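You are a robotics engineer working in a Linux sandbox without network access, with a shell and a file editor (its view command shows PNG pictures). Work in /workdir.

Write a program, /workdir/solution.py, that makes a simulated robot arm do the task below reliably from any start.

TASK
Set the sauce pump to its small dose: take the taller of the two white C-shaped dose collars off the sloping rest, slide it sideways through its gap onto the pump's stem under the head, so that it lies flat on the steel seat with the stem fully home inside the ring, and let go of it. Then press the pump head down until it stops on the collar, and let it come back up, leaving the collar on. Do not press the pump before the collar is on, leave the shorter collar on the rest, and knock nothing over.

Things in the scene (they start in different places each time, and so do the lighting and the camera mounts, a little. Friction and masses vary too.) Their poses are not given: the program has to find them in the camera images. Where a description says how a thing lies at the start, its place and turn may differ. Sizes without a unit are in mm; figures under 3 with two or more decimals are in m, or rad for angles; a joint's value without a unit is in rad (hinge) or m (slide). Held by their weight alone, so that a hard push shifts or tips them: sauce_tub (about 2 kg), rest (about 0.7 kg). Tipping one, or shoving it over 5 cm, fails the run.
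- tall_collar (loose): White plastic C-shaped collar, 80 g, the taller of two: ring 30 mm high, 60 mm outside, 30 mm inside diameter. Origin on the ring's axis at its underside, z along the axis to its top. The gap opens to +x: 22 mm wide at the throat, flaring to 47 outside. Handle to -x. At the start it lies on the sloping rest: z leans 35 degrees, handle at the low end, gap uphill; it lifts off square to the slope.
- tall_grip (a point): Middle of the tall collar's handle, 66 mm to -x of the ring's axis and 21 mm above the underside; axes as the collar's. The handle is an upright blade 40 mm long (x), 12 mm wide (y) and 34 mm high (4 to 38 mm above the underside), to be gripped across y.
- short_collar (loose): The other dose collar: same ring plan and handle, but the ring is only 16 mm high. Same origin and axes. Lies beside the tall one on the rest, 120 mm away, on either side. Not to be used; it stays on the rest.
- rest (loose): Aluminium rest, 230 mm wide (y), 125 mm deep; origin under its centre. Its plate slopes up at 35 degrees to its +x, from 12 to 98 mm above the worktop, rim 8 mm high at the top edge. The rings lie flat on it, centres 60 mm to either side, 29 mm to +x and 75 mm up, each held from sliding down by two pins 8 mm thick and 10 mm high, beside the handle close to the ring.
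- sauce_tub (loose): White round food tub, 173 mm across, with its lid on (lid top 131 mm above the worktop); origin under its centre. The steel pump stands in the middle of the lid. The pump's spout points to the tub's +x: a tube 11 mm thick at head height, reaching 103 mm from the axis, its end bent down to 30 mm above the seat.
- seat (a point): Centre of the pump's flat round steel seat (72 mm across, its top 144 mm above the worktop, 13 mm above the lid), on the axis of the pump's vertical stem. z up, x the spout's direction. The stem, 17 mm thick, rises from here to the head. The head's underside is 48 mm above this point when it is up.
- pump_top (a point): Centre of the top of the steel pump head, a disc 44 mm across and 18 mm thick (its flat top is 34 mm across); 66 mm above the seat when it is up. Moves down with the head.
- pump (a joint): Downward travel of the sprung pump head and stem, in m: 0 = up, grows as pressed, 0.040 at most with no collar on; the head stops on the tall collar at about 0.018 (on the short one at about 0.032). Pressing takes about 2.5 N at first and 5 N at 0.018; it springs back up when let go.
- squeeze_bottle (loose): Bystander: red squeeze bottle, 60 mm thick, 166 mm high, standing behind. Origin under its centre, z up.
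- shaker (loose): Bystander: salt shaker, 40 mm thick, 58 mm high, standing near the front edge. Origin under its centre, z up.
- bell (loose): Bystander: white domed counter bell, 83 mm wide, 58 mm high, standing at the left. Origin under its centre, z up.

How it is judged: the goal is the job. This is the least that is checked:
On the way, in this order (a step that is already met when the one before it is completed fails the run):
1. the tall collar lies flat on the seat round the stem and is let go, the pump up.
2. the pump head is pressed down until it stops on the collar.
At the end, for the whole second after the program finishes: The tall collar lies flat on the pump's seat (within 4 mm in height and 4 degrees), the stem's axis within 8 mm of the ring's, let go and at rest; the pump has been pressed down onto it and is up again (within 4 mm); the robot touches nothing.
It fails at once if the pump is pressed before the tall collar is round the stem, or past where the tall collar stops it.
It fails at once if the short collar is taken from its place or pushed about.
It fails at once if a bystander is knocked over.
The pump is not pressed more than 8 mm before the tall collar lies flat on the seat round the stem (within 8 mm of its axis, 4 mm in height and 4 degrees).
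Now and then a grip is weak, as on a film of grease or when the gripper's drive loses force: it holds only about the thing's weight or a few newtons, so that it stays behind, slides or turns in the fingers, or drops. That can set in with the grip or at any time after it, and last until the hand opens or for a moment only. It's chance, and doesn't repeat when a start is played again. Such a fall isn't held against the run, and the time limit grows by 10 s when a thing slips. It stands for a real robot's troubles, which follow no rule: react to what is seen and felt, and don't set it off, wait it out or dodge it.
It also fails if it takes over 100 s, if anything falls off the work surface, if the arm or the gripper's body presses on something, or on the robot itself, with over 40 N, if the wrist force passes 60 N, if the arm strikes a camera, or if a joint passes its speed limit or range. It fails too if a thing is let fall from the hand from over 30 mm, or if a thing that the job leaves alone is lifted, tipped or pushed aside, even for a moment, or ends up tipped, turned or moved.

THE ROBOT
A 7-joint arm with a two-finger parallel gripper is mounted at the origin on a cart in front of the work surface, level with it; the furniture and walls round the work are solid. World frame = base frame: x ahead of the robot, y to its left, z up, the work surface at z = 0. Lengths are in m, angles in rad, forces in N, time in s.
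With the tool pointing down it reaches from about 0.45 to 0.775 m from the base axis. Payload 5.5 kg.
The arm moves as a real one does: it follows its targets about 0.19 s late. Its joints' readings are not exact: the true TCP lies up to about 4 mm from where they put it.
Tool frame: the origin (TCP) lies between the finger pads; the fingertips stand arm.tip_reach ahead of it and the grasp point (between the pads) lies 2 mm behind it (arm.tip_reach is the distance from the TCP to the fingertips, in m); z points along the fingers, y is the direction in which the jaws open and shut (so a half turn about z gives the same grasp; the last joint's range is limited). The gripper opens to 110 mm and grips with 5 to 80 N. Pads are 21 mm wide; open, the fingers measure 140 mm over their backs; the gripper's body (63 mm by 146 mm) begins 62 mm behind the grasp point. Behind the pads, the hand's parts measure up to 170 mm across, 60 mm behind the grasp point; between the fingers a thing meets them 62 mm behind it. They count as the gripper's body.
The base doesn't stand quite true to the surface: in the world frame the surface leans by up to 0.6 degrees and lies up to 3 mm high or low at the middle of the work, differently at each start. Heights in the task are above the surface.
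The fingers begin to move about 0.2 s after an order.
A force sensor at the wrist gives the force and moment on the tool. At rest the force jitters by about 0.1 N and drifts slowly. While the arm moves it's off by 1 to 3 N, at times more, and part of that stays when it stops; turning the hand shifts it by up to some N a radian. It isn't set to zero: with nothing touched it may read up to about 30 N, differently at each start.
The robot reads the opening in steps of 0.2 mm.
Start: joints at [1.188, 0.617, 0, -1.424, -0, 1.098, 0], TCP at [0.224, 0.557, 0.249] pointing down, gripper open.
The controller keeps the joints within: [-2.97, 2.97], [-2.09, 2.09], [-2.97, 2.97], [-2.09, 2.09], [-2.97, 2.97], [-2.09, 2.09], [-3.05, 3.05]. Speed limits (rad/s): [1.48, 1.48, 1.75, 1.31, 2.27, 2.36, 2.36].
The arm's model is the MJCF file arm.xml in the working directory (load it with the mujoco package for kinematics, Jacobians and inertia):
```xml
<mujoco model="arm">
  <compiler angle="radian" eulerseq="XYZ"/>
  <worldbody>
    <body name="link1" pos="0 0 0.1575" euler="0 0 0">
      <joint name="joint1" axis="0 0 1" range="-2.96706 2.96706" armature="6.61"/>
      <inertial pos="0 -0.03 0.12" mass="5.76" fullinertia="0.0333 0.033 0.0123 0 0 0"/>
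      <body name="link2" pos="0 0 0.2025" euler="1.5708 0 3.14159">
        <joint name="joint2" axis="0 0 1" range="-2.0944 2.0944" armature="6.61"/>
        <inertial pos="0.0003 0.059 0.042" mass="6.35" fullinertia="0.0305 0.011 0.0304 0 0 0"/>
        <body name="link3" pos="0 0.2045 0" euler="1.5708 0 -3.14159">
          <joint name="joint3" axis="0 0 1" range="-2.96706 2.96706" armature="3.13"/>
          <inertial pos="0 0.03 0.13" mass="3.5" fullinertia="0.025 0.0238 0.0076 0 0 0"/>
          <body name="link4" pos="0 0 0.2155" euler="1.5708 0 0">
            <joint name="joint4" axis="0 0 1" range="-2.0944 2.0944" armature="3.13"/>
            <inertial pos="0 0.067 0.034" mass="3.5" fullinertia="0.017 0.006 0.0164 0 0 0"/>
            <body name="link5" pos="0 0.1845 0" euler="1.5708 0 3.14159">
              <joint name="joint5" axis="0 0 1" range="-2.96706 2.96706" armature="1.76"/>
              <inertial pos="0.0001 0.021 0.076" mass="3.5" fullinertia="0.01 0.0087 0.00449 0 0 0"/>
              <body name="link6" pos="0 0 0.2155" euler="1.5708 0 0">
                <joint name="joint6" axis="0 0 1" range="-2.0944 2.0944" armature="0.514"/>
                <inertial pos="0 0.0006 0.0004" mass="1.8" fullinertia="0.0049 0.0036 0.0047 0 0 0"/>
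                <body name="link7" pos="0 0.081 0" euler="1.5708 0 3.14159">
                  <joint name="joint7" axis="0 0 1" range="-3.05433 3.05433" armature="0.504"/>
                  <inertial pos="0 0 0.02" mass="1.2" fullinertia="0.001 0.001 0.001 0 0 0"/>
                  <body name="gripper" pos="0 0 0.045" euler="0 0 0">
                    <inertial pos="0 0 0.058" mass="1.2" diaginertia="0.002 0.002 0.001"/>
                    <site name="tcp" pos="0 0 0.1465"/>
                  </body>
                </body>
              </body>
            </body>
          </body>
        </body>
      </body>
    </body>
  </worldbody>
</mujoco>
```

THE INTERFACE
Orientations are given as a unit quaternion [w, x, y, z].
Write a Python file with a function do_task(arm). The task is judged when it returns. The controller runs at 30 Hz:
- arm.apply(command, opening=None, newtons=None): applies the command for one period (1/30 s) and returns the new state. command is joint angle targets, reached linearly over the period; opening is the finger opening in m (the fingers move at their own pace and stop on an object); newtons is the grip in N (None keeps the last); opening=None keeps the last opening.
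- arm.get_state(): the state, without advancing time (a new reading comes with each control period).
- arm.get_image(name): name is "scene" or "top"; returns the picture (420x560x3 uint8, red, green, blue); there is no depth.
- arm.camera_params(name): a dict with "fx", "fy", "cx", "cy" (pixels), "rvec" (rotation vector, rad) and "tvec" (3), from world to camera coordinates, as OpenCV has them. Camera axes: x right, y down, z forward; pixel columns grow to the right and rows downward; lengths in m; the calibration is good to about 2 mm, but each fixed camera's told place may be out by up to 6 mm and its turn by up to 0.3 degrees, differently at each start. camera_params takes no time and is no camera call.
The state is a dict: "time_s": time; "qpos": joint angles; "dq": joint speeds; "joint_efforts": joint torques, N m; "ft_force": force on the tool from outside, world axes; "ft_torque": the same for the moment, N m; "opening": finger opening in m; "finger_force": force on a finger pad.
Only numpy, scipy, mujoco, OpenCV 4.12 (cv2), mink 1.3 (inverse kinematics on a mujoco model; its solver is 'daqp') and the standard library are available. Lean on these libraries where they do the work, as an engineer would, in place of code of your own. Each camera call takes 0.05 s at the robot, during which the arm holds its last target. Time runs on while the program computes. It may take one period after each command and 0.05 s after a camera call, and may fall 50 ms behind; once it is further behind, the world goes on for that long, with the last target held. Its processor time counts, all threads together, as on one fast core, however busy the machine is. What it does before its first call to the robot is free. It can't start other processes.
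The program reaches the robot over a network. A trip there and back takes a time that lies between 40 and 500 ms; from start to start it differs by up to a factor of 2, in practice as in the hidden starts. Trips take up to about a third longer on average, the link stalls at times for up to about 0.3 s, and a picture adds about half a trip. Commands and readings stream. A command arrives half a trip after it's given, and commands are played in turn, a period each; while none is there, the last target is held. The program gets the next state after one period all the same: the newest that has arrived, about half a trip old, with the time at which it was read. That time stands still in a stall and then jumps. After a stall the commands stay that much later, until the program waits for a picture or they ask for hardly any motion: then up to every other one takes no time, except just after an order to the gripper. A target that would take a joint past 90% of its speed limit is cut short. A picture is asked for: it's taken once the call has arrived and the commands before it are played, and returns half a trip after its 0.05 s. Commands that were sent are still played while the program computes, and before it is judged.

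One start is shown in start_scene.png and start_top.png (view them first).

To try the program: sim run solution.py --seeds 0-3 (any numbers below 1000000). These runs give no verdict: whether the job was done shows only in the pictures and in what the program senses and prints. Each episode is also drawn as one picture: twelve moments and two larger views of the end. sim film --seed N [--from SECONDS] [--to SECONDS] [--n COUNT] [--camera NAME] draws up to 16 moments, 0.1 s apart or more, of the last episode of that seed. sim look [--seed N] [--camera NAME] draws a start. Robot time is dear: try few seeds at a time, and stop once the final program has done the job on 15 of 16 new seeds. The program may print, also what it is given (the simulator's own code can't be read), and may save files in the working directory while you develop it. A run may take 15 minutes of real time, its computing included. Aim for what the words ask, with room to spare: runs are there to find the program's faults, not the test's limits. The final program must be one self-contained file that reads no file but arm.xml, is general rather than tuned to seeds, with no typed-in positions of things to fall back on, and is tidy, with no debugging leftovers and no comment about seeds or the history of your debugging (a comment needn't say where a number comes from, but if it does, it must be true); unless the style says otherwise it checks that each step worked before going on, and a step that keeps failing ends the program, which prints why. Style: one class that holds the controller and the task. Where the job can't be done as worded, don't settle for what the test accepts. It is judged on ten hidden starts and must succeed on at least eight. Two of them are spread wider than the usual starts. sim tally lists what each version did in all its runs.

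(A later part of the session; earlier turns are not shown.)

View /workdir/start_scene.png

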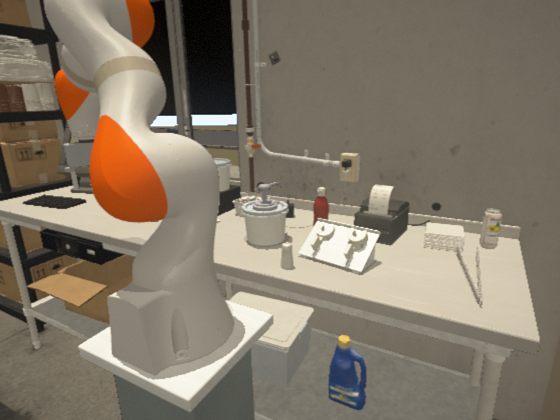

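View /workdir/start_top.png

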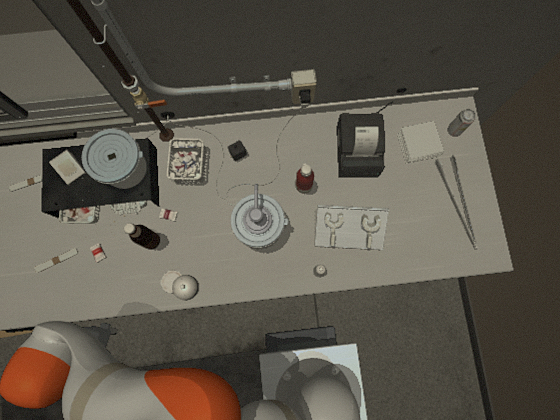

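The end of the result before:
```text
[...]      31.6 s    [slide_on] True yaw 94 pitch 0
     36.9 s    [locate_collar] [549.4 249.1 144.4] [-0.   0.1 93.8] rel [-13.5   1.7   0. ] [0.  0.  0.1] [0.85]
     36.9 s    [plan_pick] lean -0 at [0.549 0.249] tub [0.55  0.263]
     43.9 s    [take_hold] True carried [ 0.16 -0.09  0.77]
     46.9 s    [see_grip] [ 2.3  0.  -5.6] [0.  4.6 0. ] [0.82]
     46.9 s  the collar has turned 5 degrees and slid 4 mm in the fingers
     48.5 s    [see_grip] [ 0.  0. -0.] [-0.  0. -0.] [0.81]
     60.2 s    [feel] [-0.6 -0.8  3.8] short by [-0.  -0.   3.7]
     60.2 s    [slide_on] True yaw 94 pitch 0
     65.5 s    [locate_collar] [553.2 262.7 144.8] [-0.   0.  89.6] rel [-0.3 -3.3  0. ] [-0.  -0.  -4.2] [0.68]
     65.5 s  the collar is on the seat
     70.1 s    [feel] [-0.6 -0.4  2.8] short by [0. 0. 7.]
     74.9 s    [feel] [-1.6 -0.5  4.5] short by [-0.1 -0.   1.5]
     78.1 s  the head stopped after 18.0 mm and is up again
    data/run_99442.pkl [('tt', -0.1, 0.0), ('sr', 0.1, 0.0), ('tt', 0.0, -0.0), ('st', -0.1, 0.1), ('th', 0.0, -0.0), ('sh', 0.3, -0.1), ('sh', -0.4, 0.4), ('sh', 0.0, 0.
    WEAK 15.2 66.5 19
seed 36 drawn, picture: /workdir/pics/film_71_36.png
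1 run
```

```bash
cd /workdir && wc -l solution.py && awk 'length>105' solution.py && cat solution.py | sed -n 1,560p
```

```bash
cd /workdir && sed -n 561,1200p solution.py
```

```text
1295 solution.py
        usable = (radius > 0.48) & (radius < 0.7) & (bearing > -0.7) & (bearing < heading(self.xy["tub"]))
"""Fit the tall dose collar to the sauce pump and press the pump once.

Things are found by matching the edges of a rendered model to the pictures. Sightings of the
hand tie the two cameras to the arm. Contacts are approached slowly under a force guard. A collar
that slips is laid on the worktop, and one that is lost is looked for; then it is taken afresh.

Lengths are in metres, except in the shapes of build_model, which are in millimetres.
"""
import itertools
from types import SimpleNamespace

import cv2
import mink
import mujoco
import numpy as np
from scipy.optimize import least_squares, minimize
from scipy.spatial.transform import Rotation

RATE = 30
CAMERAS = ("top", "scene")
JOINT_RANGE = np.array([2.97, 2.09, 2.97, 2.09, 2.97, 2.09, 3.05]) - 0.01
JOINT_SPEED = np.array([1.48, 1.48, 1.75, 1.31, 2.27, 2.36, 2.36])
SLOPE = np.radians(35)
SIDE_PITCH = np.radians(16)  # of a collar that stands on its ring's edge and its handle's end
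SEAT_Z = 0.144
HEAD_TOP = 0.066        # above the seat
STROKE = 0.018          # the head's travel down to the tall collar
RING = 0.030            # height of the tall ring
BLADE = 0.012           # thickness of the handle
PAD_BEHIND_TCP = 0.002
HORN = 0.0186           # how far the tips of the C stand ahead of the ring's axis
WEIGHT = 0.8            # of the collar, newtons
GRIP = 25               # newtons
LOOSE_GRIP = 6          # newtons; lets the collar pivot between the pads
PLAY = 0.032            # how much wider than what they are to hold the fingers open
OPEN = BLADE + PLAY
HOVER = 0.006           # the collar's height above the seat while it slides on
STANDOFF = 0.044        # distance from the stem at which the sliding starts
MATCH = 0.3             # least edge match that counts as seeing a thing
SURE = 0.5              # edge match that needs no search for a better one
LATE = 79               # seconds; after this, a last look would leave no time to press
BORDER = 100            # pixels of padding round a picture
MIDDLE = (0.55, 0, 0)   # where search templates are rendered
X, Y, Z = np.eye(3)
OBSTACLES = ["table", "rest", "tub", "short", "bottle", "shaker"]
GROUPS = ["arm", "hand", "tall", *OBSTACLES]


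def pose(position=(0, 0, 0), rotvec=(0, 0, 0)):
    T = np.eye(4)
    T[:3, :3] = cv2.Rodrigues(np.array(rotvec, float))[0]
    T[:3, 3] = position
    return T


def transform(T, points):
    return np.asarray(points) @ T[:3, :3].T + T[:3, 3]


def shifted(T, offset):
    return pose(offset) @ T


def turn_about(point, rotvec):
    return pose(point, rotvec) @ pose(-np.asarray(point))


def turn_between(A, B):
    return Rotation.from_matrix(B[:3, :3] @ A[:3, :3].T).as_rotvec()


def between(A, B, share):
    """The frame that lies the given share of the way from A to B."""
    turned = turn_about(A[:3, 3], share * turn_between(A, B)) @ A
    return shifted(turned, share * (B - A)[:3, 3])


def angle_between(a, b):
    return np.arctan2(np.linalg.norm(np.cross(a, b)), np.dot(a, b))


def unit(vector):
    return vector / np.linalg.norm(vector)


def heading(vector):
    return np.arctan2(vector[1], vector[0])


def wrapped(angle):
    return (angle + np.pi) % (2 * np.pi) - np.pi


def edge_field(image, blur):
    """Gradient of a many-channel image: its size, and its doubled direction (free of sign)."""
    smooth = cv2.GaussianBlur(image, (0, 0), blur)
    gx, gy = (cv2.Sobel(smooth, -1, *order, scale=1 / 8) for order in ((1, 0), (0, 1)))
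    xx, yy, xy = (np.einsum("ijk,ijk->ij", a, b) / image.shape[2]
                  for a, b in ((gx, gx), (gy, gy), (gx, gy)))
    size = np.sqrt(xx + yy + 1e-9)
    return size, np.dstack([xx - yy, 2 * xy]) / (size * size)[..., None]


def build_model():
    """The arm with a simple skin, and the things of the task as freely placed bodies."""
    spec = mujoco.MjSpec.from_file("arm.xml")
    # The native routine can give a distance of 0 for shapes that are apart.
    spec.option.disableflags |= mujoco.mjtDisableBit.mjDSBL_NATIVECCD
    kind = mujoco.mjtGeom

    def add(body, group, shade=0.5, **geom):
        body.add_geom(group=GROUPS.index(group), rgba=[shade] * 3 + [1], contype=0, conaffinity=0,
                      density=0, **geom)

    def box(body, group, low, high, frame=np.eye(4), **more):
        low, high = np.array(low) / 1000, np.array(high) / 1000
        add(body, group, type=kind.mjGEOM_BOX, size=np.abs(high - low) / 2,
            pos=transform(frame, (low + high) / 2),
            quat=Rotation.from_matrix(frame[:3, :3]).as_quat(scalar_first=True), **more)

    def rod(body, group, radius, start, end, shape=kind.mjGEOM_CYLINDER, **more):
        add(body, group, type=shape, size=[radius / 1000, 0, 0],
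            fromto=np.r_[start, end] / 1000, **more)

    def hull(body, group, corners, **more):
        name = f"hull{len(spec.meshes)}"
        spec.add_mesh(name=name, uservert=np.ravel(corners) / 1000)
        add(body, group, type=kind.mjGEOM_MESH, meshname=name, **more)

    def lathe(body, group, profile, **more):
        turn = np.linspace(0, 2 * np.pi, 32, endpoint=False)
        hull(body, group, [(r * np.cos(a), r * np.sin(a), z) for r, z in profile for a in turn],
             **more)

    def thing(name):
        return spec.worldbody.add_body(name=name, mocap=True, pos=-Z)

    for link, radius, end in (("link1", 105, (0, 0, 200)), ("link2", 90, (0, 420, 0)),
                              ("link4", 80, (0, 400, 0)), ("link6", 70, (0, 20, 0))):
        rod(spec.body(link), "arm", radius, (0, 0, 0), end, kind.mjGEOM_CAPSULE)
    rod(spec.body("link7"), "arm", 48, (0, 0, -20), (0, 0, 45))

    palm = spec.body("gripper").add_body(name="palm", pos=[0, 0, 0.1465])
    rod(palm, "hand", 31.5, (0, 0, -146.5), (0, 0, -136.5), shade=0)
    hull(palm, "hand", [np.array(sign) * ((22.5, 71, 33.5) + 2.5 * axis) - (0, 0, 100.5)
                        for sign in itertools.product((1, -1), repeat=3) for axis in np.eye(3)])
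    for name, side in (("left", 1), ("right", -1)):
        finger = palm.add_body(name=name)
        box(finger, "hand", (-10.5, 0, -16), (10.5, 3 * side, 11), shade=0)
        box(finger, "hand", (-9, 3 * side, -53), (9, 14 * side, 11), shade=0.7)
        box(finger, "hand", (-11, 3 * side, -64), (11, 30 * side, -53))

    for name, height in (("tall", 30), ("short", 16)):
        collar = thing(name)
        rims = [[(r * np.cos(a), r * np.sin(a)) for a in np.linspace(gap, 2 * np.pi - gap, 15)]
                for r, gap in ((15, np.arcsin(11 / 15)), (30, np.arcsin(23.5 / 30)))]
        for i in range(14):
            hull(collar, name, [(*xy, z) for rim in rims for xy in rim[i:i + 2]
                                for z in (0, height)], shade=1)
        box(collar, name, (-46, -6, 4), (-28, 6, 16), shade=1)
        box(collar, name, (-86, -6, 4), (-46, 6, 38), shade=1)

    rest, plate = thing("rest"), pose((0, 0, 0.055), -SLOPE * Y)
    box(rest, "rest", (-73.5, -114.5, -4), (73.5, 114.5, 0), plate)
    box(rest, "rest", (69.5, -114.5, 0), (73.5, 114.5, 8), plate)

    tub = thing("tub")
    lathe(tub, "tub", ((68.5, 0), (78.5, 119)), shade=1)
    lathe(tub, "tub", ((83.5, 119), (83.5, 131)))
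    rod(tub, "tub", 43.5, (0, 0, 130), (0, 0, 134), shade=0.1)
    rod(tub, "tub", 36, (0, 0, 134), (0, 0, 144), shade=0.1)
    rod(tub, "tub", 8.5, (0, 0, 144), (0, 0, 192), shade=0.1)
    lathe(tub, "tub", ((17, 192), (22, 197), (22, 205), (17, 210)), shade=0.1)
    rod(tub, "tub", 5.5, (0, 0, 201), (92, 0, 201), kind.mjGEOM_CAPSULE, shade=0.1)
    rod(tub, "tub", 5.5, (92, 0, 201), (98, 0, 179), kind.mjGEOM_CAPSULE, shade=0.1)

    rod(thing("bottle"), "bottle", 35, (0, 0, 0), (0, 0, 166))
    lathe(thing("shaker"), "shaker", ((20, 0), (14, 50), (9, 58)), shade=1)
    box(thing("table"), "table", (200, -1000, -40), (1000, 1000, 0))
    return spec.compile()


class PumpTask:
    """The controller, the perception and the task."""

    def __init__(self, arm):
        self.arm = arm
        self.model = build_model()
        self.data = mujoco.MjData(self.model)
        self.group = np.array(GROUPS)[self.model.geom_group]
        self.solver = mink.Configuration(self.model)
        self.tool_task = mink.FrameTask("tcp", "site", position_cost=1.0, orientation_cost=0.3)
        self.posture_task = mink.PostureTask(self.model, 0.003 * np.array([0, 0, 1, 0, 1, 0, 0]))
        self.posture_task.set_target(np.zeros(7))
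        self.limits = [mink.ConfigurationLimit(self.model, min_distance_from_limits=0.02)]
        self.state = arm.get_state()
        self.command = np.array(self.state["qpos"])
        self.opening = self.state["opening"]
        self.order = ()
        self.lens = {name: arm.camera_params(name) for name in CAMERAS}
        self.told = {name: pose(p["tvec"], p["rvec"]) for name, p in self.lens.items()}
        self.sightings = []
        self.first = {}
        self.side = 1
        self.felt_seat = False
        self.yaw = dict(rest=0.0, tub=0.0)
        self.adopt(np.zeros(26))

    # ---- The model of the world ----

    def put(self, name, T):
        index = self.model.body(name).mocapid[0]
        self.data.mocap_pos[index] = T[:3, 3]
        self.data.mocap_quat[index] = Rotation.from_matrix(T[:3, :3]).as_quat(scalar_first=True)
        mujoco.mj_kinematics(self.model, self.data)

    def tool_at(self, q, opening=None):
        """Pose the model's arm and return its tool frame."""
        if opening is not None:
            self.model.body("left").pos[1] = opening / 2
            self.model.body("right").pos[1] = -opening / 2
        self.data.qpos[:] = q
        mujoco.mj_kinematics(self.model, self.data)
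        T = pose(self.data.site_xpos[0])
        T[:3, :3] = self.data.site_xmat[0].reshape(3, 3)
        return T

    def on_table(self, xy, yaw=0.0):
        """The frame of a thing that stands on the worktop."""
        height, roll, pitch = self.table
        z = height + roll * xy[1] - pitch * (xy[0] - 0.55)
        return pose((xy[0], xy[1], z), (roll, pitch, 0)) @ pose(rotvec=yaw * Z)

    def standing(self, name):
        return self.on_table(self.xy[name], self.yaw[name])

    @staticmethod
    def slot(rest, side):
        return rest @ pose((0.029, 0.06 * side, 0.075), -SLOPE * Y)

    def seat(self, yaw=0.0):
        return self.on_table(self.xy["tub"], yaw) @ pose(SEAT_Z * Z)

    def put_collar(self, T):
        self.put("tall", T)

    def put_tub(self, T):
        self.put("tub", T)

    def put_rest(self, rest):
        self.put("rest", rest)
        self.put("tall", self.slot(rest, self.side))
        self.put("short", self.slot(rest, -self.side))

    # ---- Calibration ----

    def adopt(self, estimate):
        """Take over an estimate of the cameras', joints' and table's errors and of the places."""
        self.estimate = estimate
        top, scene, self.joint_error, self.table, rest, tub = np.split(estimate, (6, 12, 19, 22, 24))
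        self.camera = {name: pose(error[:3], error[3:]) @ self.told[name]
                       for name, error in zip(CAMERAS, (top, scene))}
        self.xy = dict(rest=rest, tub=tub)

    def calibrate(self):
        """Bundle adjustment: the least errors that explain all sightings so far."""
        spread = np.r_[2 * (3 * [0.003] + 3 * [0.0026]), 7 * [0.002], 0.002, 0.005, 0.005, 4 * [1]]

        def residuals(scaled):
            self.adopt(scaled * spread)
            misses = [(self.project(s.camera, transform(s.frame(), s.anchor)) - s.pixel) / s.noise
                      for s in self.sightings]
            return np.concatenate([scaled[:22], *misses])

        fit = least_squares(residuals, self.estimate / spread, loss="soft_l1", f_scale=2.5,
                            x_scale="jac", ftol=1e-4, max_nfev=15)
        self.adopt(fit.x * spread)
        self.put("table", self.on_table((0, 0)))
        self.put("tub", self.standing("tub"))
        self.put("rest", self.standing("rest"))
        self.put("short", self.slot(self.standing("rest"), -self.side))

    def sight(self, view, groups, frame, reach, noise):
        """Measure where in a picture a posed part of the model is, and note it if it is clear."""
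        edges = self.edges(view.camera, groups)
        if len(edges.points) < 100:
            return False
        centre = edges.points.mean(0)
        motion, score = self.slide(view, edges, reach)
        if score < MATCH:
            return False
        self.sightings.append(SimpleNamespace(
            camera=view.camera, frame=frame, anchor=transform(np.linalg.inv(frame()), centre),
            pixel=self.project(view.camera, transform(motion, centre)), noise=noise, groups=groups))
        return True

    def sight_hand(self, view):
        """Recalibrate on the hand, if the picture shows it."""
        def frame():
            return self.tool_at(view.q + self.joint_error, view.opening)

        frame()
        seen = self.sight(view, ["hand"], frame, reach=6, noise=0.25)
        self.calibrate()
        return seen

    # ---- Pictures and edge matching ----

    def look(self, camera):
        """Take a picture; its edge field is kept at twice the resolution."""
        image = self.arm.get_image(camera)
        self.state = self.arm.get_state()
        large = cv2.resize(image.astype(np.float32), None, fx=2, fy=2, interpolation=cv2.INTER_CUBIC)
        size, direction = edge_field(large, 1.0)
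        strength = size / (cv2.GaussianBlur(size, (0, 0), 4) + 1.5)
        return SimpleNamespace(camera=camera, image=image, large=large, size=size,
                               field=direction * strength[..., None], coarse=None,
                               q=np.array(self.state["qpos"]), opening=self.state["opening"])

    def eye(self, camera):
        return np.linalg.inv(self.camera[camera])[:3, 3]

    def project(self, camera, points):
        p, lens = transform(self.camera[camera], points), self.lens[camera]
        return p[..., :2] / p[..., 2:] * (lens["fx"], lens["fy"]) + (lens["cx"], lens["cy"])

    def rays(self, camera, pixels):
        lens = self.lens[camera]
        flat = (pixels - np.array([lens["cx"], lens["cy"]])) / (lens["fx"], lens["fy"])
        rays = np.concatenate([flat, np.ones_like(flat[..., :1])], -1) @ self.camera[camera][:3, :3]
        return rays / np.linalg.norm(rays, axis=-1, keepdims=True)

    def on_plane(self, camera, pixels, point, normal):
        eye, rays = self.eye(camera), self.rays(camera, pixels)
        return eye + rays * ((point - eye) @ normal / (rays @ normal))[..., None]

    def at_height(self, camera, pixels, z):
        return self.on_plane(camera, pixels, z * Z, Z)

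    def cast(self, camera, rays, groups):
        count = rays.size // 3
        geom, depth, normal = np.empty(count, np.int32), np.empty(count), np.empty(3 * count)
        self.model.geom_group[:] = np.isin(self.group, list(groups))
        mask = np.array([0, 1, 0, 0, 0, 0], np.uint8)
        mujoco.mj_multiRay(self.model, self.data, self.eye(camera), rays.ravel(), mask, True, -1,
                           geom, depth, normal, count, 10.0)
        shape = rays.shape[:-1]
        depth[geom < 0] = 10.0
        return geom.reshape(shape), depth.reshape(shape), normal.reshape(rays.shape)

    def geoms(self, groups):
        return np.flatnonzero(np.isin(self.group, groups))

    def edges(self, camera, groups, step=0.5, occluded=True):
        """Points on the model's visible edges, with their doubled directions in the picture."""
        geoms = self.geoms(groups)
        signs = np.array(list(itertools.product((1, -1), repeat=3)))
        bounds = self.model.geom_aabb[geoms]
        corners = np.einsum("gij,gcj->gci", self.data.geom_xmat[geoms].reshape(-1, 3, 3),
                            bounds[:, None, :3] + signs * bounds[:, None, 3:])
        outline = self.project(camera, corners + self.data.geom_xpos[geoms, None]).reshape(-1, 2)
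        axes = (np.arange(a - 2, b + 2, step) for a, b in zip(outline.min(0), outline.max(0)))
        rays = self.rays(camera, np.dstack(np.meshgrid(*axes)))
        geom, depth, normal = self.cast(camera, rays, groups)
        hit = (geom >= 0)[..., None]
        look = np.dstack([0.7 * normal, 2 * self.model.geom_rgba[geom, 0], np.ones_like(depth)]) * hit
        direction = edge_field(look.astype(np.float32), 1.0)[1]
        points, weights = [], []
        for a, b, sign in ((np.s_[:, 1:], np.s_[:, :-1], 1), (np.s_[1:], np.s_[:-1], -1)):
            found = np.linalg.norm(look[a] - look[b], axis=2) > 0.5
            near = np.minimum(depth[a], depth[b])[found, None]
            points.append((rays[a][found] + rays[b][found]) / 2 * near)
            doubled = (direction[a][found] + direction[b][found]) / 2
            weights.append(doubled * np.sqrt(np.clip((1 + sign * doubled[:, :1]) / 2, 0, 1)))
        points, weights = np.concatenate(points), np.concatenate(weights)
        least = 0.6 * np.linalg.norm(weights, axis=1).sum()
        if occluded:
            distance = np.linalg.norm(points, axis=1)
            others = self.cast(camera, points / distance[:, None], set(GROUPS) - set(groups))[1]
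            seen = others > distance - 0.006
            points, weights = points[seen], weights[seen]
        return self.weighed(points + self.eye(camera), weights, least)

    @staticmethod
    def weighed(points, weights, least=0.0):
        """Edges whose weights add up to 1; to less if there are fewer than least, as when hidden."""
        total = max(np.linalg.norm(weights, axis=1).sum(), least, 1e-9)
        return SimpleNamespace(points=points, weights=weights / total)

    def match(self, view, edges, motion):
        """How well the edges, moved rigidly, agree with the picture's."""
        pixels = 2 * self.project(view.camera, transform(motion, edges.points)) + 0.5
        seen = cv2.remap(view.field, pixels[None].astype(np.float32), None, cv2.INTER_LINEAR)
        return float(np.sum(seen[0] * edges.weights))

    def refine(self, pairs, motion, size):
        """Climb to the best match over (view, edges) pairs; motion's unit is about a millimetre."""
        def cost(x):
            moved = motion(x)
            return -sum(share * self.match(*pair, moved) for share, pair in zip(shares, pairs))

        counts = np.array([len(edges.points) for _, edges in pairs])
        shares = counts / counts.sum()
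        simplex = np.vstack([np.zeros(size), 2 * np.eye(size)])
        fit = minimize(cost, simplex[0], method="Nelder-Mead",
                       options=dict(initial_simplex=simplex, xatol=0.1, fatol=1e-3))
        return motion(fit.x), -fit.fun

    def scan(self, view, edges, low, high, allowed=None):
        """The best whole-pixel shift of the edges between two bounds, and its match."""
        if view.coarse is None:
            small = cv2.resize(view.field, None, fx=0.5, fy=0.5, interpolation=cv2.INTER_AREA)
            view.coarse = cv2.copyMakeBorder(small, *4 * [BORDER], cv2.BORDER_CONSTANT)
        pixels = np.round(self.project(view.camera, edges.points)).astype(int) + BORDER
        first, last = pixels.min(0), pixels.max(0)
        template = np.zeros((*(last - first + 1)[::-1], 2), np.float32)
        np.add.at(template, tuple((pixels - first).T[::-1]), edges.weights)
        (u0, v0), (u1, v1) = first + low, last + high + 1
        scores = cv2.matchTemplate(view.coarse[v0:v1, u0:u1], template, cv2.TM_CCORR)
        _, score, _, where = cv2.minMaxLoc(scores, allowed)
        return np.array(where) + low, score

    def across(self, view, start):
        """Motions across the line of sight, from a starting one."""
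        return lambda x: shifted(start, x / 1000 @ self.camera[view.camera][:2, :3])

    def slide(self, view, edges, reach):
        """Slide the edges, by up to reach pixels, onto the picture's."""
        T = self.camera[view.camera]
        pixel_size = transform(T, edges.points.mean(0))[2] / self.lens[view.camera]["fx"]
        start = pose(self.scan(view, edges, -reach, reach)[0] * pixel_size @ T[:2, :3])
        return self.refine([(view, edges)], self.across(view, start), 2)

    def mask(self, view, test):
        """Mask of the pixels that pass a test, which is made on every fourth one."""
        rows, columns = view.image.shape[:2]
        passed = test(np.dstack(np.meshgrid(range(2, columns, 4), range(2, rows, 4))))
        return passed.repeat(4, 0).repeat(4, 1)

    def shows(self, view, bodies):
        """Mask of the pixels in which the model has one of the given groups in front."""
        return self.mask(view, lambda pixels: np.isin(
            self.cast(view.camera, self.rays(view.camera, pixels), GROUPS)[0], self.geoms(bodies)))

    def within_reach(self, view, z):
        """Mask of the pixels that show a place at height z which the arm can work at."""
        def test(pixels):
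            x, y, _ = self.at_height(view.camera, pixels, z).transpose(2, 0, 1)
            return (np.hypot(x, y) < 0.82) & (x > 0.3)
        return self.mask(view, test)

    def search(self, view, groups, put, frames, mask, normal=Z):
        """Slide each frame in its plane over the mask; return (match, frame) pairs, best first."""
        if not mask.any():
            return []
        u, v, width, height = cv2.boundingRect(mask.astype(np.uint8))
        allowed = mask[v:v + height, u:u + width].astype(np.uint8)
        found = []
        for T in frames:
            put(T)
            edges = self.edges(view.camera, groups, step=1.0, occluded=False)
            centre = edges.points.mean(0)
            pixel = self.project(view.camera, centre)
            low = (u, v) - np.round(pixel).astype(int)
            shift, score = self.scan(view, edges, low, low + (width - 1, height - 1), allowed)
            place = self.on_plane(view.camera, pixel + shift, centre, normal)
            found.append((score, shifted(T, place - centre)))
        return sorted(found, key=lambda pair: -pair[0])

    def settle(self, views, groups, put, T, slides=(X, Y), turns=(Z,)):
        """Refine a thing's frame by sliding along and turning about the given axes."""
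        def motion(x):
            turn = turn_about(T[:3, 3], x[len(slides):] @ np.array(turns) / 60)
            return shifted(turn, x[:len(slides)] @ np.array(slides) / 1000)

        for _ in range(2):
            put(T)
            pairs = [(view, self.edges(view.camera, groups)) for view in views]
            pairs = [pair for pair in pairs if len(pair[1].points) > 40]
            if not pairs:
                return T, 0.0
            step, score = self.refine(pairs, motion, len(slides) + len(turns))
            T = step @ T
        put(T)
        return T, score

    def changes(self, view, keep=False):
        """The view with the edges faded out that were there at the start, but for a mask."""
        difference = view.large - self.first[view.camera].large
        share = np.clip(1.6 * edge_field(difference, 1.0)[0] / (view.size + 0.7) - 0.4, 0, 1)
        kept = np.broadcast_to(keep, view.image.shape[:2]).repeat(2, 0).repeat(2, 1)
        field = view.field * np.maximum(share, kept)[..., None]
        return SimpleNamespace(**{**vars(view), "field": field, "coarse": None})

    # ---- Finding the things ----

    def survey(self):
        """Find the tub, the rest, the taller collar and the bottle."""
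        top, scene = (self.look(name) for name in CAMERAS)
        self.first = dict(top=top, scene=scene)
        self.tool_at(top.q, top.opening)
        self.find_bottle(top)
        self.find_tub(top)
        self.find_rest(top, scene)
        self.sight(top, ["tall", "short"], lambda: self.standing("rest"), 0, 0.25)
        self.sight(scene, ["rest", "tall", "short"], lambda: self.standing("rest"), 7, 0.25)
        self.sight(top, ["tub"], lambda: self.standing("tub"), 0, 0.2)
        self.calibrate()
        self.find_shaker(top, scene)
        self.sight(scene, ["tub"], lambda: self.standing("tub"), 3, 0.4)
        self.calibrate()

    def find_bottle(self, top):
        """The bottle is the largest red patch away from the arm."""
        red, green, blue = cv2.blur(top.image, (5, 5)).astype(int).transpose(2, 0, 1)
        mask = (red > 1.4 * np.maximum(green, blue) + 8) & (red - green > 3 * (green - blue))
        mask &= self.within_reach(top, 0.3)
        _, _, stats, centres = cv2.connectedComponentsWithStats(mask.astype(np.uint8))
        places = self.at_height("top", centres[1:], 0.09)
        bearing = heading(self.tool()[:3, 3])
        blobs = [(area, place) for area, place in zip(stats[1:, cv2.CC_STAT_AREA], places)
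                 if abs(heading(place) - bearing) > 0.5]
        if blobs:
            self.put("bottle", self.on_table(max(blobs, key=lambda blob: blob[0])[1]))

    def find_shaker(self, top, scene):
        """The shaker is the best match to its shape that the scene picture bears out."""
        def put(T):
            self.put("shaker", T)

        taken = self.shows(top, ["arm", "hand", "rest", "tall", "short", "tub", "bottle"])
        mask = self.within_reach(top, 0.03) & (cv2.dilate(taken.astype(np.uint8), np.ones((9, 9))) == 0)
        fits = []
        for _ in range(4):
            score, T = self.search(top, ["shaker"], put, [pose(MIDDLE)], mask)[0]
            put(T)
            edges = self.edges("scene", ["shaker"])
            if len(edges.points) > 40:
                score += self.slide(scene, edges, 2)[1]
            fits.append((score, T))
            found = self.project("top", transform(T, 0.03 * Z))
            mask &= self.mask(top, lambda pixels: np.linalg.norm(pixels - found, axis=2) > 20)
        put(max(fits, key=lambda fit: fit[0])[1])

    def find_tub(self, top):
        mask = self.within_reach(top, 0.13)
        T = self.search(top, ["tub"], self.put_tub, [pose(MIDDLE)], mask)[0][1]
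        T = self.settle([top], ["tub"], self.put_tub, T)[0]
        radii = np.linspace(0.028, 0.09, 20)
        flanks = np.array([(r, y, 0.201) for r in radii for y in (-0.005, 0.005)])

        def spout_match(yaw):
            ends = self.project("top", transform(T @ pose(rotvec=yaw * Z), flanks[[0, -2]]))
            doubled = 2 * heading(ends[1] - ends[0]) + np.pi
            weights = np.array([np.cos(doubled), np.sin(doubled)]) / len(flanks)
            edges = SimpleNamespace(points=flanks, weights=weights)
            return self.match(top, edges, T @ pose(rotvec=yaw * Z))

        T = T @ pose(rotvec=max(np.radians(np.arange(0, 360, 2)), key=spout_match) * Z)
        T, score = self.settle([top], ["tub"], self.put_tub, T)
```

```text
        if score < MATCH:
            raise RuntimeError("the tub is not to be seen")
        self.xy["tub"][:], self.yaw["tub"] = T[:2, 3], heading(T[:3, 0])

    def find_rest(self, top, scene):
        """Find the rest, and tell the collars apart by where their upper edges lie."""
        groups = ["rest", "tall", "short"]
        frames = [pose(MIDDLE, yaw * Z) for yaw in np.radians(np.arange(-75, 76, 5))]
        rough = self.search(top, groups, self.put_rest, frames, self.within_reach(top, 0.07))[0][1]
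        fits = []
        for self.side in (1, -1):
            self.put_rest(rough)
            shift = self.slide(top, self.edges("top", ["tall", "short"]), 2)[0][:3, 3]
            start = shifted(rough, shift * (1, 1, 0))
            T = self.settle([top], ["tall", "short"], self.put_rest, start)[0]
            score = 0
            offset = self.slide(scene, self.edges("scene", groups), 7)[0]
            for view, motion in ((top, np.eye(4)), (scene, offset)):
                edges = self.edges(view.camera, ["tall", "short"])
                upper = transform(np.linalg.inv(self.slot(T, 0)), edges.points)[:, 2] > 0.012
                tops = self.weighed(edges.points[upper], edges.weights[upper])
                score += self.refine([(view, tops)], self.across(view, motion), 2)[1]
            fits.append((score, self.side, T))
        score, self.side, T = max(fits, key=lambda fit: fit[0])
        if score < 2 * MATCH:
            raise RuntimeError("the rest is not to be seen")
        self.put_rest(T)
        self.xy["rest"][:], self.yaw["rest"] = T[:2, 3], heading(T[:3, 0])

    def follow_tub(self, top):
        """Start the tub's sightings anew if it has been pushed."""
        before = self.standing("tub")
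        T, score = self.settle([top], ["tub"], self.put_tub, before)
        if score > MATCH and np.linalg.norm((T - before)[:3, 3]) > 0.0025:
            self.xy["tub"][:] = T[:2, 3]
            self.sightings = [s for s in self.sightings if s.groups != ["tub"]]
            self.sight(top, ["tub"], lambda: self.standing("tub"), 1, 0.2)
            self.calibrate()
        self.put_tub(self.standing("tub"))

    def find_collar(self, expected):
        """Move aside and find the loose collar: where it is expected, or else anywhere."""
        self.set_fingers(OPEN)
        bearing = max(0.9, heading(self.xy["tub"]) + 0.55)
        self.travel(pose(rotvec=bearing * Z) @ pose((0.5, 0, 0.3), np.pi * Y))
        top, scene = self.still_look("top"), self.look("scene")
        return self.locate_collar(top, scene, expected)

    def locate_collar(self, top, scene, expected):
        self.tool_at(top.q + self.joint_error, top.opening)
        home = self.slot(self.standing("rest"), self.side)
        self.put_collar(home)
        self.follow_tub(top)
        views = []
        for view in (top, scene):
            centre = self.project(view.camera, transform(home, (-0.03, 0, 0.015)))
            near_home = self.mask(view, lambda pixels: np.linalg.norm(pixels - centre, axis=2) < 20)
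            views.append(self.changes(view, near_home))

        def fit(T, normal):
            along = unit(np.cross(Y, normal))
            T, score = self.settle(views, ["tall"], self.put_collar, T,
                                   (along, np.cross(normal, along)), (normal,))
            return SimpleNamespace(frame=T, normal=normal, score=score)

        fits = [] if expected is None else [fit(expected, expected[:3, 2])]
        if not fits or fits[0].score < SURE:
            fits += [fit(T, normal) for T, normal in self.guess_collar(views[0])]
            # It may also be propped on something: free the best fits, and try each level again.
            for lying in sorted(fits, key=lambda f: -f.score)[:3]:
                T, normal = lying.frame, lying.normal
                propped, score = self.settle(views, ["tall"], self.put_collar, T, np.eye(3), np.eye(3))
                shift = (propped - T)[:3, 3]
                level = turn_about(T[:3, 3], turn_between(T, propped) @ normal * normal) @ T
                fits.append(fit(shifted(level, shift - shift @ normal * normal), normal))
                if np.linalg.norm(turn_between(level, propped)) > 0.15 or abs(shift @ normal) > 0.007:
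                    fits.append(SimpleNamespace(frame=propped, score=score - 0.12))
        best = max(fits, key=lambda f: f.score)
        if best.score < MATCH:
            raise RuntimeError("the collar is not to be seen")
        self.put_collar(best.frame)
        return best.frame

    def guess_collar(self, top):
        """Likely frames of the collar, each with the normal of what it would lie on."""
        upright = np.eye(4)
        inverted = pose(0.032 * Z, np.radians(7) * Y) @ pose(rotvec=np.pi * X)
        on_horns = pose(HORN * Z, np.pi / 2 * Y)
        on_side = [pose(0.03 * Z, -SIDE_PITCH * Y) @ pose(rotvec=roll * X)
                   for roll in (np.pi / 2, -np.pi / 2)]
        rest = self.standing("rest")
        self.put_collar(pose(-Z))
        over_rest, over_tub = self.shows(top, ["rest"]), self.shows(top, ["tub"])
        short = self.project("top", transform(self.slot(rest, -self.side), (-0.02, 0, 0.015)))
        free = self.within_reach(top, 0.02) & ~self.shows(top, ["short"])
        free &= self.mask(top, lambda pixels: np.linalg.norm(pixels - short, axis=2) > 10)
        arm_side = heading(self.tool()[:3, 3]) - 0.25
        free &= self.mask(top, lambda pixels: heading(self.at_height("top", pixels, 0).T).T < arm_side)
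        surfaces = ((self.on_table(MIDDLE), free & ~over_rest & ~over_tub,
                     [upright, inverted, on_horns, *on_side]),
                    (self.slot(rest, 0), free & over_rest, [upright, inverted]),
                    (self.seat(), over_tub, [upright]),
                    (self.seat() @ pose(-0.012 * Z), over_tub, [upright, inverted]))
        guesses = []
        for surface, mask, attitudes in surfaces:
            for attitude in attitudes:
                frames = [surface @ pose(rotvec=yaw * Z) @ attitude
                          for yaw in np.radians(np.arange(0, 360, 15))]
                found = self.search(top, ["tall"], self.put_collar, frames, mask, surface[:3, 2])
                guesses += [(score, T, surface[:3, 2]) for score, T in found[:2]]
        return [guess[1:] for guess in sorted(guesses, key=lambda guess: -guess[0])[:7]]

    def see_grip(self, view, grip):
        """The grip as the scene picture shows it: the collar can turn and slide between the pads."""
        tool = self.tool_at(view.q + self.joint_error, view.opening)
        view, jaw_axis, expected = self.changes(view), tool[:3, 1], tool @ np.linalg.inv(grip)

        def fit(T):
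            return self.settle([view], ["tall"], self.put_collar, T,
                               (tool[:3, 0], tool[:3, 2]), (jaw_axis,))

        self.put_collar(expected)
        edges = self.edges("scene", ["tall"])
        unmoved = self.match(view, edges, np.eye(4)) if len(edges.points) else 0.0
        collar, score = fit(expected)
        if score < SURE:
            guesses = []
            for turn in np.radians(np.arange(-120, 121, 10)):
                T = turn_about(tool[:3, 3], turn * jaw_axis) @ expected
                self.put_collar(T)
                edges = self.edges("scene", ["tall"], step=1.0)
                if len(edges.points) > 40:
                    shift, match = self.scan(view, edges, -5, 5)
                    centre = edges.points.mean(0)
                    pixel = self.project("scene", centre) + shift
                    place = self.on_plane("scene", pixel, centre, jaw_axis)
                    guesses.append((match, shifted(T, place - centre)))
            for _, T in sorted(guesses, key=lambda guess: -guess[0])[:4]:
                T, match = fit(T)
                if match > score + 0.05:
                    collar, score = T, match
        return np.linalg.inv(collar) @ tool if score > max(MATCH, unmoved + 0.1) else grip

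    # ---- Kinematics and planning ----

    def tool(self):
        """The commanded tool frame."""
        return self.tool_at(self.command + self.joint_error)

    def solve(self, T, seed=None):
        """Joint angles that put the tool at T, or None."""
        if seed is None:
            base = heading(T[:3, 3] - 0.27 * T[:3, 2])
            twist = wrapped(base - heading(T[:3, 1]) + np.pi / 2)
            seed = np.array([base, 0.7, 0, -1.6, 0, 0.8, twist])
        self.solver.update(np.clip(seed, 0.02 - JOINT_RANGE, JOINT_RANGE - 0.02))
        self.tool_task.set_target(mink.SE3.from_matrix(T))
        for _ in range(30):
            step = mink.solve_ik(self.solver, [self.tool_task, self.posture_task], 1.0, "daqp",
                                 damping=1e-5, limits=self.limits)
            self.solver.integrate_inplace(step, min(1.0, 0.4 / (np.abs(step).max() + 1e-9)))
            if np.abs(step).max() < 1e-3:
                break
        error = self.tool_task.compute_error(self.solver) * [1, 1, 1, 0.1, 0.1, 0.1]
        return self.solver.q.copy() if np.linalg.norm(error) < 3e-4 else None

    def gap(self, groups, others):
        """The least distance, up to 3 cm, between two sets of the model's groups."""
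        mine, theirs, far = self.geoms(groups), self.geoms(others), 0.03
        centres, radii = self.data.geom_xpos, self.model.geom_rbound
        apart = np.linalg.norm(centres[mine, None] - centres[theirs], axis=2)
        near = np.argwhere(apart < radii[mine, None] + radii[theirs] + far)
        return min((mujoco.mj_geomDistance(self.model, self.data, mine[i], theirs[j], far, None)
                    for i, j in near), default=far)

    def workable(self, frames, margin, opening=OPEN):
        """Whether the hand can go through the frames in one posture, clear of the obstacles."""
        q = None
        for T in frames:
            q = self.solve(T, q)
            if q is None or abs(q[6]) > 2.95 or abs(q[3]) > 2.065:
                return False
            self.tool_at(q, opening)
            if self.gap(["arm", "hand"], OBSTACLES) < margin:
                return False
        return True

    @staticmethod
    def grip_frame(lean, flip=0.0):
        """The tool in the collar's frame. Leaning over the ring, it holds the handle further back."""
        back = np.clip(lean / np.radians(28), 0, 1)
        pads = (-0.060 - 0.015 * back, 0, 0.0195 + 0.0035 * np.cos(lean) + 0.0065 * back)
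        return pose(pads, (np.pi + lean) * Y) @ pose(PAD_BEHIND_TCP * Z, flip * Z)

    @staticmethod
    def ring_grip_frame(up, lean, flip):
        """The tool across the ring's height, on the arm of the C that is up (+1 or -1 in y)."""
        arm = pose(RING / 2 * Z, up * np.radians(105) * Z) @ pose(0.021 * X, lean * Z)
        inward = pose(rotvec=np.pi / 2 * X) @ pose(rotvec=-np.pi / 2 * Y)
        return arm @ inward @ pose(PAD_BEHIND_TCP * Z, flip * Z)

    @staticmethod
    def width(grip):
        """The thickness of what a grip holds."""
        return RING if abs(grip[2, 1]) > 0.7 else BLADE

    def fitting_frame(self, way, grip, x, z, y=0.0):
        """The tool frame that holds the ring at (x, y, z) from the seat, on the given way in."""
        nose_up = turn_about((-0.03, 0, 0), -way.pitch * Y)
        return self.seat(way.yaw) @ pose((x, y, z)) @ nose_up @ grip

    def plan_fitting(self, grip, margin):
        """A way to slide the collar on with this grip, or None.

        It should show the collar's side to the scene camera, and hold the collar level; its nose
        is raised only as far as needed to keep a leaning hand off the pump's head."""
        if angle_between(grip[:3, 2], -Z) > np.radians(53):
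            return None
        best = heading(self.seat()[:3, 3] - self.eye("scene")) + np.radians(55)
        for turn in sorted(np.radians(np.arange(-120, 76, 15)), key=abs):
            for pitch in np.radians([0, 3, 6, 9, 11, 13]):
                way = SimpleNamespace(yaw=best + turn, pitch=pitch)
                places = ((0, 0), (-STANDOFF, HOVER), (-0.06, 0.06))
                if self.workable([self.fitting_frame(way, grip, *p) for p in places], margin):
                    return way
        return None

    def plan_showing(self, way, grip):
        """A tool frame near the pump in which the arm does not hide the collar."""
        frames = [self.fitting_frame(way, grip, -back, 0.06) for back in (0.06, 0.1, 0.14, 0.18)]
        for T in frames:
            if self.workable([T], 0.01):
                front = transform(T @ np.linalg.inv(grip), [(0.035, 0, 0.015), (0, 0, -0.04)])
                depth = self.cast("scene", self.rays("scene", self.project("scene", front)), ["arm"])[1]
                if (depth > np.linalg.norm(front - self.eye("scene"), axis=1) - 0.05).all():
                    return T
        return frames[0]

    def lift_frames(self, collar, grip):
        """Tool frames from the grasp away: square off what the collar lies on, and clear of the pump."""
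        grasp = collar @ grip
        stem = transform(np.linalg.inv(collar), self.seat()[:3, 3])
        if np.linalg.norm(stem[:2]) < STANDOFF and abs(stem[2]) < 0.02:
            free = shifted(grasp, HOVER * Z)
            out = shifted(free, (stem[0] - STANDOFF - 0.005) * collar[:3, 0])
            return [grasp, free, out, shifted(out, 0.05 * Z)]
        free = shifted(grasp, 0.013 * (collar[:3, 2] if collar[2, 2] > 0.7 else Z))
        ring, end = transform(collar, [(0, 0, 0.015), (-0.06, 0, 0.02)]) - self.seat()[:3, 3]
        nearest = min(ring * (1, 1, 0), end * (1, 1, 0), key=np.linalg.norm)
        overhang = 0.125 - np.linalg.norm(nearest)
        if ring[2] < -0.04 and overhang > 0:
            out = shifted(free, overhang * unit(nearest))
            return [grasp, free, out, shifted(out, 0.05 * Z)]
        return [grasp, free, shifted(free, 0.05 * Z + 0.004 * unit(grasp[:3, 3] * (1, 1, 0)))]

    def plan_pick(self, collar):
        """A grip that can take the collar: if possible, one that can also fit it."""
        if abs(collar[2, 1]) > 0.8:
            grips = [self.ring_grip_frame(np.sign(collar[2, 1]), np.sign(collar[2, 1]) * lean, flip)
                     for lean in np.radians([-30, -15, -45, 0, -60, 15]) for flip in (0, np.pi)]
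        else:
            leans = [*range(0, 30, 5), *range(28, 53, 2), *range(-10, -221, -10)]
            grips = [self.grip_frame(lean, flip) for lean in np.radians(leans) for flip in (0, np.pi)]
        fallback = None
        for grip in grips:
            frames = self.lift_frames(collar, grip)
            frames += [shifted(frames[1], z * Z) for z in np.arange(0.05, 0.22 - frames[1][2, 3], 0.035)]
            if (angle_between(frames[0][:3, 2], -Z) < np.radians(46)
                    and self.workable(frames, 0.003, self.width(grip) + PLAY)):
                if self.plan_fitting(grip, 0.006):
                    return grip
                fallback = grip if fallback is None else fallback
< truncated lines 273-320 >
...table(spot, heading(spot) + turn) @ pose(0.03 * X)
            leaning = flat @ turn_about(-np.sign(roll) * 0.03 * Y, roll / 2 * X)
            T = leaning @ pose(rotvec=np.sign(roll) * SIDE_PITCH * Z) @ grip
            frames = [shifted(T, 0.05 * Z), T, T @ pose(-0.04 * Z)]
            if self.workable(frames, 0.004) and self.has_room(flat):
                return flat, T
        raise RuntimeError("there is no room to lay the collar down")

    def has_room(self, collar):
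        self.put_collar(collar)
        return self.gap(["tall"], ["rest", "tub", "bottle", "shaker"]) > 0.025

    # ---- Motion ----

    def tick(self, q=None):
        """One control period, towards true joint angles q or at the last target."""
        if q is not None:
            self.command = np.clip(q - self.joint_error, -JOINT_RANGE, JOINT_RANGE)
        self.state = self.arm.apply(self.command, *self.order)
        self.order = ()

    def hold(self, seconds):
        """Keep the target; return the mean wrist force over the last part of the time."""
        forces = []
        for _ in range(round(seconds * RATE)):
            self.tick()
            forces.append(self.state["ft_force"])
        return np.mean(forces[-9:], axis=0)

    def arrive(self, rest=0.2):
        """Wait until the readings show the arm at its target; return the wrist force there."""
        for _ in range(2 * RATE):
            self.tick()
            if np.abs(self.state["qpos"] - self.command).max() < 6e-4:
                break
        return self.hold(rest)

    def still_look(self, camera):
        self.hold(0.5)
        return self.look(camera)

    def set_fingers(self, opening, newtons=None):
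        self.opening, self.order = opening, (opening, newtons)

    def move_fingers(self, opening, newtons=None):
        """Order an opening and wait until the fingers are there or stand on something."""
        self.set_fingers(opening, newtons)
        start, readings = self.state["opening"], []
        for _ in range(2 * RATE):
            self.tick()
            readings.append(self.state["opening"])
            there = abs(readings[-1] - opening) < 0.002
            stopped = readings[-1] < start - 0.003 and self.state["finger_force"] > 0.3
            if (there or stopped) and len(readings) > 5 and np.ptp(readings[-5:]) < 5e-4:
                break

    def firm(self):
        return self.state["finger_force"] > 0.7 * GRIP

    def lost(self):
        """Whether the fingers have closed past the thickness of the handle."""
        return self.state["opening"] < BLADE / 2

    @staticmethod
    def along(path, share):
        at = (len(path) - 1) * share
        index = min(int(at), len(path) - 2)
        return path[index] + (at - index) * (path[index + 1] - path[index])

    def play(self, path, seconds, stop=None):
        """Stream a joint path smoothly. If stop() comes true, brake along it and return False."""
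        steepest = np.abs(np.diff(path, axis=0) / JOINT_SPEED).max() * (len(path) - 1)
        step = 1 / int(max(seconds, 2.4 * steepest, 0.2) * RATE)
        t, pace = 0.0, 1.0
        while t < 1 and pace > 0:
            t = min(1.0, t + step * pace)
            self.tick(self.along(path, t ** 3 * (10 - 15 * t + 6 * t * t)))
            if pace < 1 or (stop and stop()):
                pace -= 0.125
        return pace == 1

    def straight(self, frames):
        """The joint path on which the tool goes straight from frame to frame, and its length."""
        start, path, total = self.tool(), [self.command + self.joint_error], 0.0
        for T in frames:
            length = max(np.linalg.norm((T - start)[:3, 3]),
                         0.1 * np.linalg.norm(turn_between(start, T)), 1e-4)
            for t in np.linspace(0, 1, int(length / 0.012) + 2)[1:]:
                path.append(self.solve(between(start, T, t), path[-1]))
                if path[-1] is None:
                    raise RuntimeError("a straight move leaves the arm's reach")
            start, total = T, total + length
        return np.array(path), total

    def line(self, T, speed, stop=None):
        path, length = self.straight([T])
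        return self.play(path, length / speed + 0.25, stop)

    def column(self, T, q, height):
        """The joint path from q on which the tool rises from T to a height, as far as it can."""
        rise = height - T[2, 3]
        levels = np.linspace(0, rise, 1 + max(0, int(rise / 0.02)))[1:]
        solved = (self.solve(shifted(T, z * Z), q) for z in levels)
        return np.array([q, *(step for step in solved if step is not None)])

    def travel(self, T, grip=None):
        """Move the tool to T through free space; return False if the held collar is lost.

        A held collar is carried high enough to clear the rest even if it swings down."""
        start, goal, here = self.command + self.joint_error, self.solve(T), self.tool()
        if goal is None:
            raise RuntimeError("a pose is out of reach")

        def room(q):
            if grip is None:
                self.tool_at(q, max(self.state["opening"], self.opening))
                return self.gap(["arm", "hand"], [*OBSTACLES, "tall"])
            self.put_collar(self.tool_at(q, self.width(grip)) @ np.linalg.inv(grip))
            return self.gap(["arm", "hand", "tall"], OBSTACLES)

        heights = (0, 0.21, 0.27, 0.33) if grip is None else (0.21, 0.27, 0.33)
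        tight = min(0.003, room(start), room(goal)) - 0.001
        for margin, height in itertools.product((0.01, tight), heights):
            up, down = self.column(here, start, height), self.column(T, goal, height)[::-1]
            legs = [leg for leg in (up, np.linspace(up[-1], down[0], 20), down) if len(leg) > 1]
            if all(room(q) > margin for q in np.concatenate(legs)[1:-1]):
                break
        else:
            raise RuntimeError("there is no clear way to the next pose")
        speed, stop = (0.55, None) if grip is None else (0.37, self.lost)
        for leg in legs:
            distance = np.linalg.norm(self.tool_at(leg[0])[:3, 3] - self.tool_at(leg[-1])[:3, 3])
            if not self.play(leg, 0.4 + distance / speed, stop):
                return False
        return True

    def feel(self, T, lead, limit, zero, yield_=True):
        """Creep straight to T, until the wrist force differs from zero by limit.

        The target never runs more than lead ahead of the readings, which bounds the force however
        late they come. Returns None, or the contact: its force and the tool positions read just
        before and after it. If yield_ is set, the arm then goes back to where it was felt."""
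        start = self.tool()[:3, 3]
        path, length = self.straight([T])
        direction = (T[:3, 3] - start) / length
        sent, before, touching = 0.0, start, []
        for _ in range(round((3 + 2 * length / lead) * RATE)):
            place = self.tool_at(self.state["qpos"] + self.joint_error)[:3, 3]
            force = self.state["ft_force"] - zero
            reached = (place - start) @ direction
            if np.linalg.norm(force) < limit:
                before, touching = place, []
                if reached > length - min(2e-4, lead / 2):
                    return None
                sent = np.clip(reached + lead, sent, min(length, sent + 2.5 * lead / RATE))
            else:
                touching.append((force, place, self.state["qpos"] + self.joint_error))
                if len(touching) == 3:
                    if yield_:
                        self.play([self.command + self.joint_error, touching[0][2]], 0.2)
                    return SimpleNamespace(force=force, before=before, after=touching[0][1])
            self.tick(self.along(path, sent / length))
        return None

    # ---- The steps ----

    def say(self, text):
        print(f"{self.state['time_s']:5.1f} s  {text}")

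    def show_hand(self):
        """Hold the hand out, tilted, for the top camera."""
        self.set_fingers(OPEN)
        self.line(shifted(self.tool(), 0.07 * Z), 0.25)
        for turn in (0.25, 0.4, 0.1):
            bearing = heading(self.xy["tub"]) - turn
            self.travel(pose(rotvec=bearing * Z) @ pose((0.69, 0, 0.29), np.radians(120) * Y))
            if self.sight_hand(self.still_look("top")):
                return
        raise RuntimeError("the hand is not to be seen from above")

    def pick(self, collar, recheck):
        """Take the collar; return the grip, or None if it did not come along."""
        grip = self.plan_pick(collar)
        width = self.width(grip)
        self.set_fingers(width + PLAY)
        self.put_collar(collar)
        self.travel(shifted(self.lift_frames(collar, grip)[1], 0.05 * Z))
        if recheck:
            on_rest = np.linalg.inv(self.standing("rest")) @ collar
            self.sight_hand(self.still_look("scene"))
            collar = self.standing("rest") @ on_rest
        grasp, free, *away = self.lift_frames(collar, grip)
        self.line(shifted(grasp, 0.028 * Z), 0.08)
        # The weight is close to the sensor's drift, so only the first try is refused on it.
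        for least_weight in (0.35 * WEIGHT, -WEIGHT):
            zero = self.arrive(0.3)
            if self.feel(grasp, 0.018, 4, zero):
                self.say("the fingers met something on the way to the collar")
                break
            if self.take_hold(free, width, zero, least_weight):
                if all(self.line(T, 0.1, self.lost) for T in away):
                    return grip
                self.say("the collar slid out of the fingers")
                return None
            missed = abs(self.state["opening"] - width) > 0.003
            self.move_fingers(width + PLAY)
            if missed:
                break
        self.line(shifted(self.tool(), 0.06 * Z), 0.1)
        return None

    def take_hold(self, free, width, zero, least_weight):
        """Close on the collar and lift it to free; put it back unless the hold feels sound."""
        def sound():
            return abs(self.state["opening"] - width) < 0.003 and self.firm()

        grasp = self.tool()
        self.move_fingers(0, GRIP)
        if not sound():
            self.say("the fingers have no firm hold of the collar")
            return False
        self.line(free, 0.035)
        force = self.arrive(0.3)
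        carried = (zero - force)[2]
        if sound() and carried > least_weight:
            return True
        self.say(f"the pads press with {self.state['finger_force']:.0f} N and carry "
                 f"{carried:.1f} N; putting the collar back")
        if not self.lost():
            self.feel(grasp, 0.004, 2, force)
        return False

    def deliver(self, grip):
        """Carry the collar to the pump and fit it, or else lay it down.

        Returns where the collar should now be, or None if it has been lost."""
        for _ in range(3):
            way = self.plan_fitting(grip, 0.005) or self.plan_fitting(grip, 0.002)
            if way is None:
                break
            if not self.travel(self.plan_showing(way, grip), grip):
                return None
            view = self.still_look("scene")
            if self.lost():
                return None
            self.sight_hand(view)
            seen = self.see_grip(view, grip)
            turned = angle_between(seen[:3, 2], grip[:3, 2])
            slid = np.linalg.norm((seen - grip)[:3, 3])
            if turned > np.radians(4) or slid > 0.006:
                self.say(f"the collar has turned {np.degrees(turned):.0f} degrees "
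                         f"and slid {1000 * slid:.0f} mm in the fingers")
                grip = seen
                if turned > np.radians(20) or slid > 0.012:
                    break
                continue
            # The picture is about as good as what was known before it, so meet half way.
            grip = between(grip, seen, 0.5)
            if self.slide_on(way, grip):
                self.let_go(-0.03 * self.seat(way.yaw)[:3, 0])
                return self.seat(way.yaw)
            if self.lost():
                return None
        return self.lay_down(grip)

    def slide_on(self, way, grip):
        """Slide the collar round the stem and lower it on to the seat; if blocked, back out."""
        side, axes = 0.0, self.seat(way.yaw)[:3, :3]

        def at(x, z):
            return self.fitting_frame(way, grip, x + 0.001, z, side)

        path, length = self.straight([at(-STANDOFF - 0.004, 0.045), at(-STANDOFF, HOVER + 0.003)])
        self.play(path, 0.3 + length / 0.08)
        zero = self.arrive()
        contact = self.feel(at(-STANDOFF + 0.004, HOVER), 0.006, 1.5, zero)
        contact = contact or self.feel(at(-0.019, HOVER), 0.012, 1.5, zero)
        tries_at_throat = 0 if contact else 4
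        for _ in range(tries_at_throat):
            contact = self.feel(at(-0.008, HOVER), 0.0035, 1.5, zero)
            if contact is None or self.lost():
                break
            ahead, across, up = contact.force @ axes
            if abs(across) < 0.25 * abs(ahead) or abs(up) > np.hypot(ahead, across):
                break
            self.say("the stem is off the middle of the gap; stepping sideways")
            self.line(shifted(self.tool(), -0.004 * axes[:, 0]), 0.02)
            side += np.copysign(0.0025, across)
            self.line(shifted(self.tool(), np.copysign(0.0025, across) * axes[:, 1]), 0.02)
            zero = self.arrive()
        contact = contact or self.feel(at(0, HOVER - 0.001), 0.006, 1.5, zero)
        if contact is None and not self.lost():
            seat = (self.feel(at(0, 0.002), 0.003, 1.5, zero)
                    or self.feel(at(0, -0.004), 0.0012, 1.5, zero))
            self.felt_seat = seat is not None and self.firm()
            return True
        self.say("the collar does not slide on; backing out")
        depth = (self.tool() - at(-STANDOFF - 0.01, HOVER))[:3, 3] @ axes[:, 0]
        self.line(shifted(self.tool(), -depth * axes[:, 0]), 0.04)
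        self.line(at(-0.06, 0.06), 0.08)
        return False

    def let_go(self, retreat=0.0):
        self.hold(0.2)
        self.move_fingers(OPEN)
        if self.state["opening"] < OPEN - 0.005:
            raise RuntimeError("the fingers do not open")
        self.line(shifted(self.tool(), 0.075 * Z + retreat), 0.12)

    def lay_down(self, grip):
        """Lay the collar flat on the worktop; return where, or None if it is lost on the way."""
        self.say("laying the collar down to take it afresh")
        flat, frames = self.plan_laying(grip)
        if not self.travel(shifted(frames[0], 0.05 * Z), grip):
            return None
        self.line(shifted(frames[0], 0.02 * Z), 0.06)
        zero = self.arrive()
        self.set_fingers(0, LOOSE_GRIP if len(frames) > 1 else GRIP)
        self.feel(shifted(frames[0], -0.003 * Z), 0.005, 1.5, zero)
        if len(frames) > 1:
            early = (self.tool() - frames[0])[2, 3] - 0.001
```

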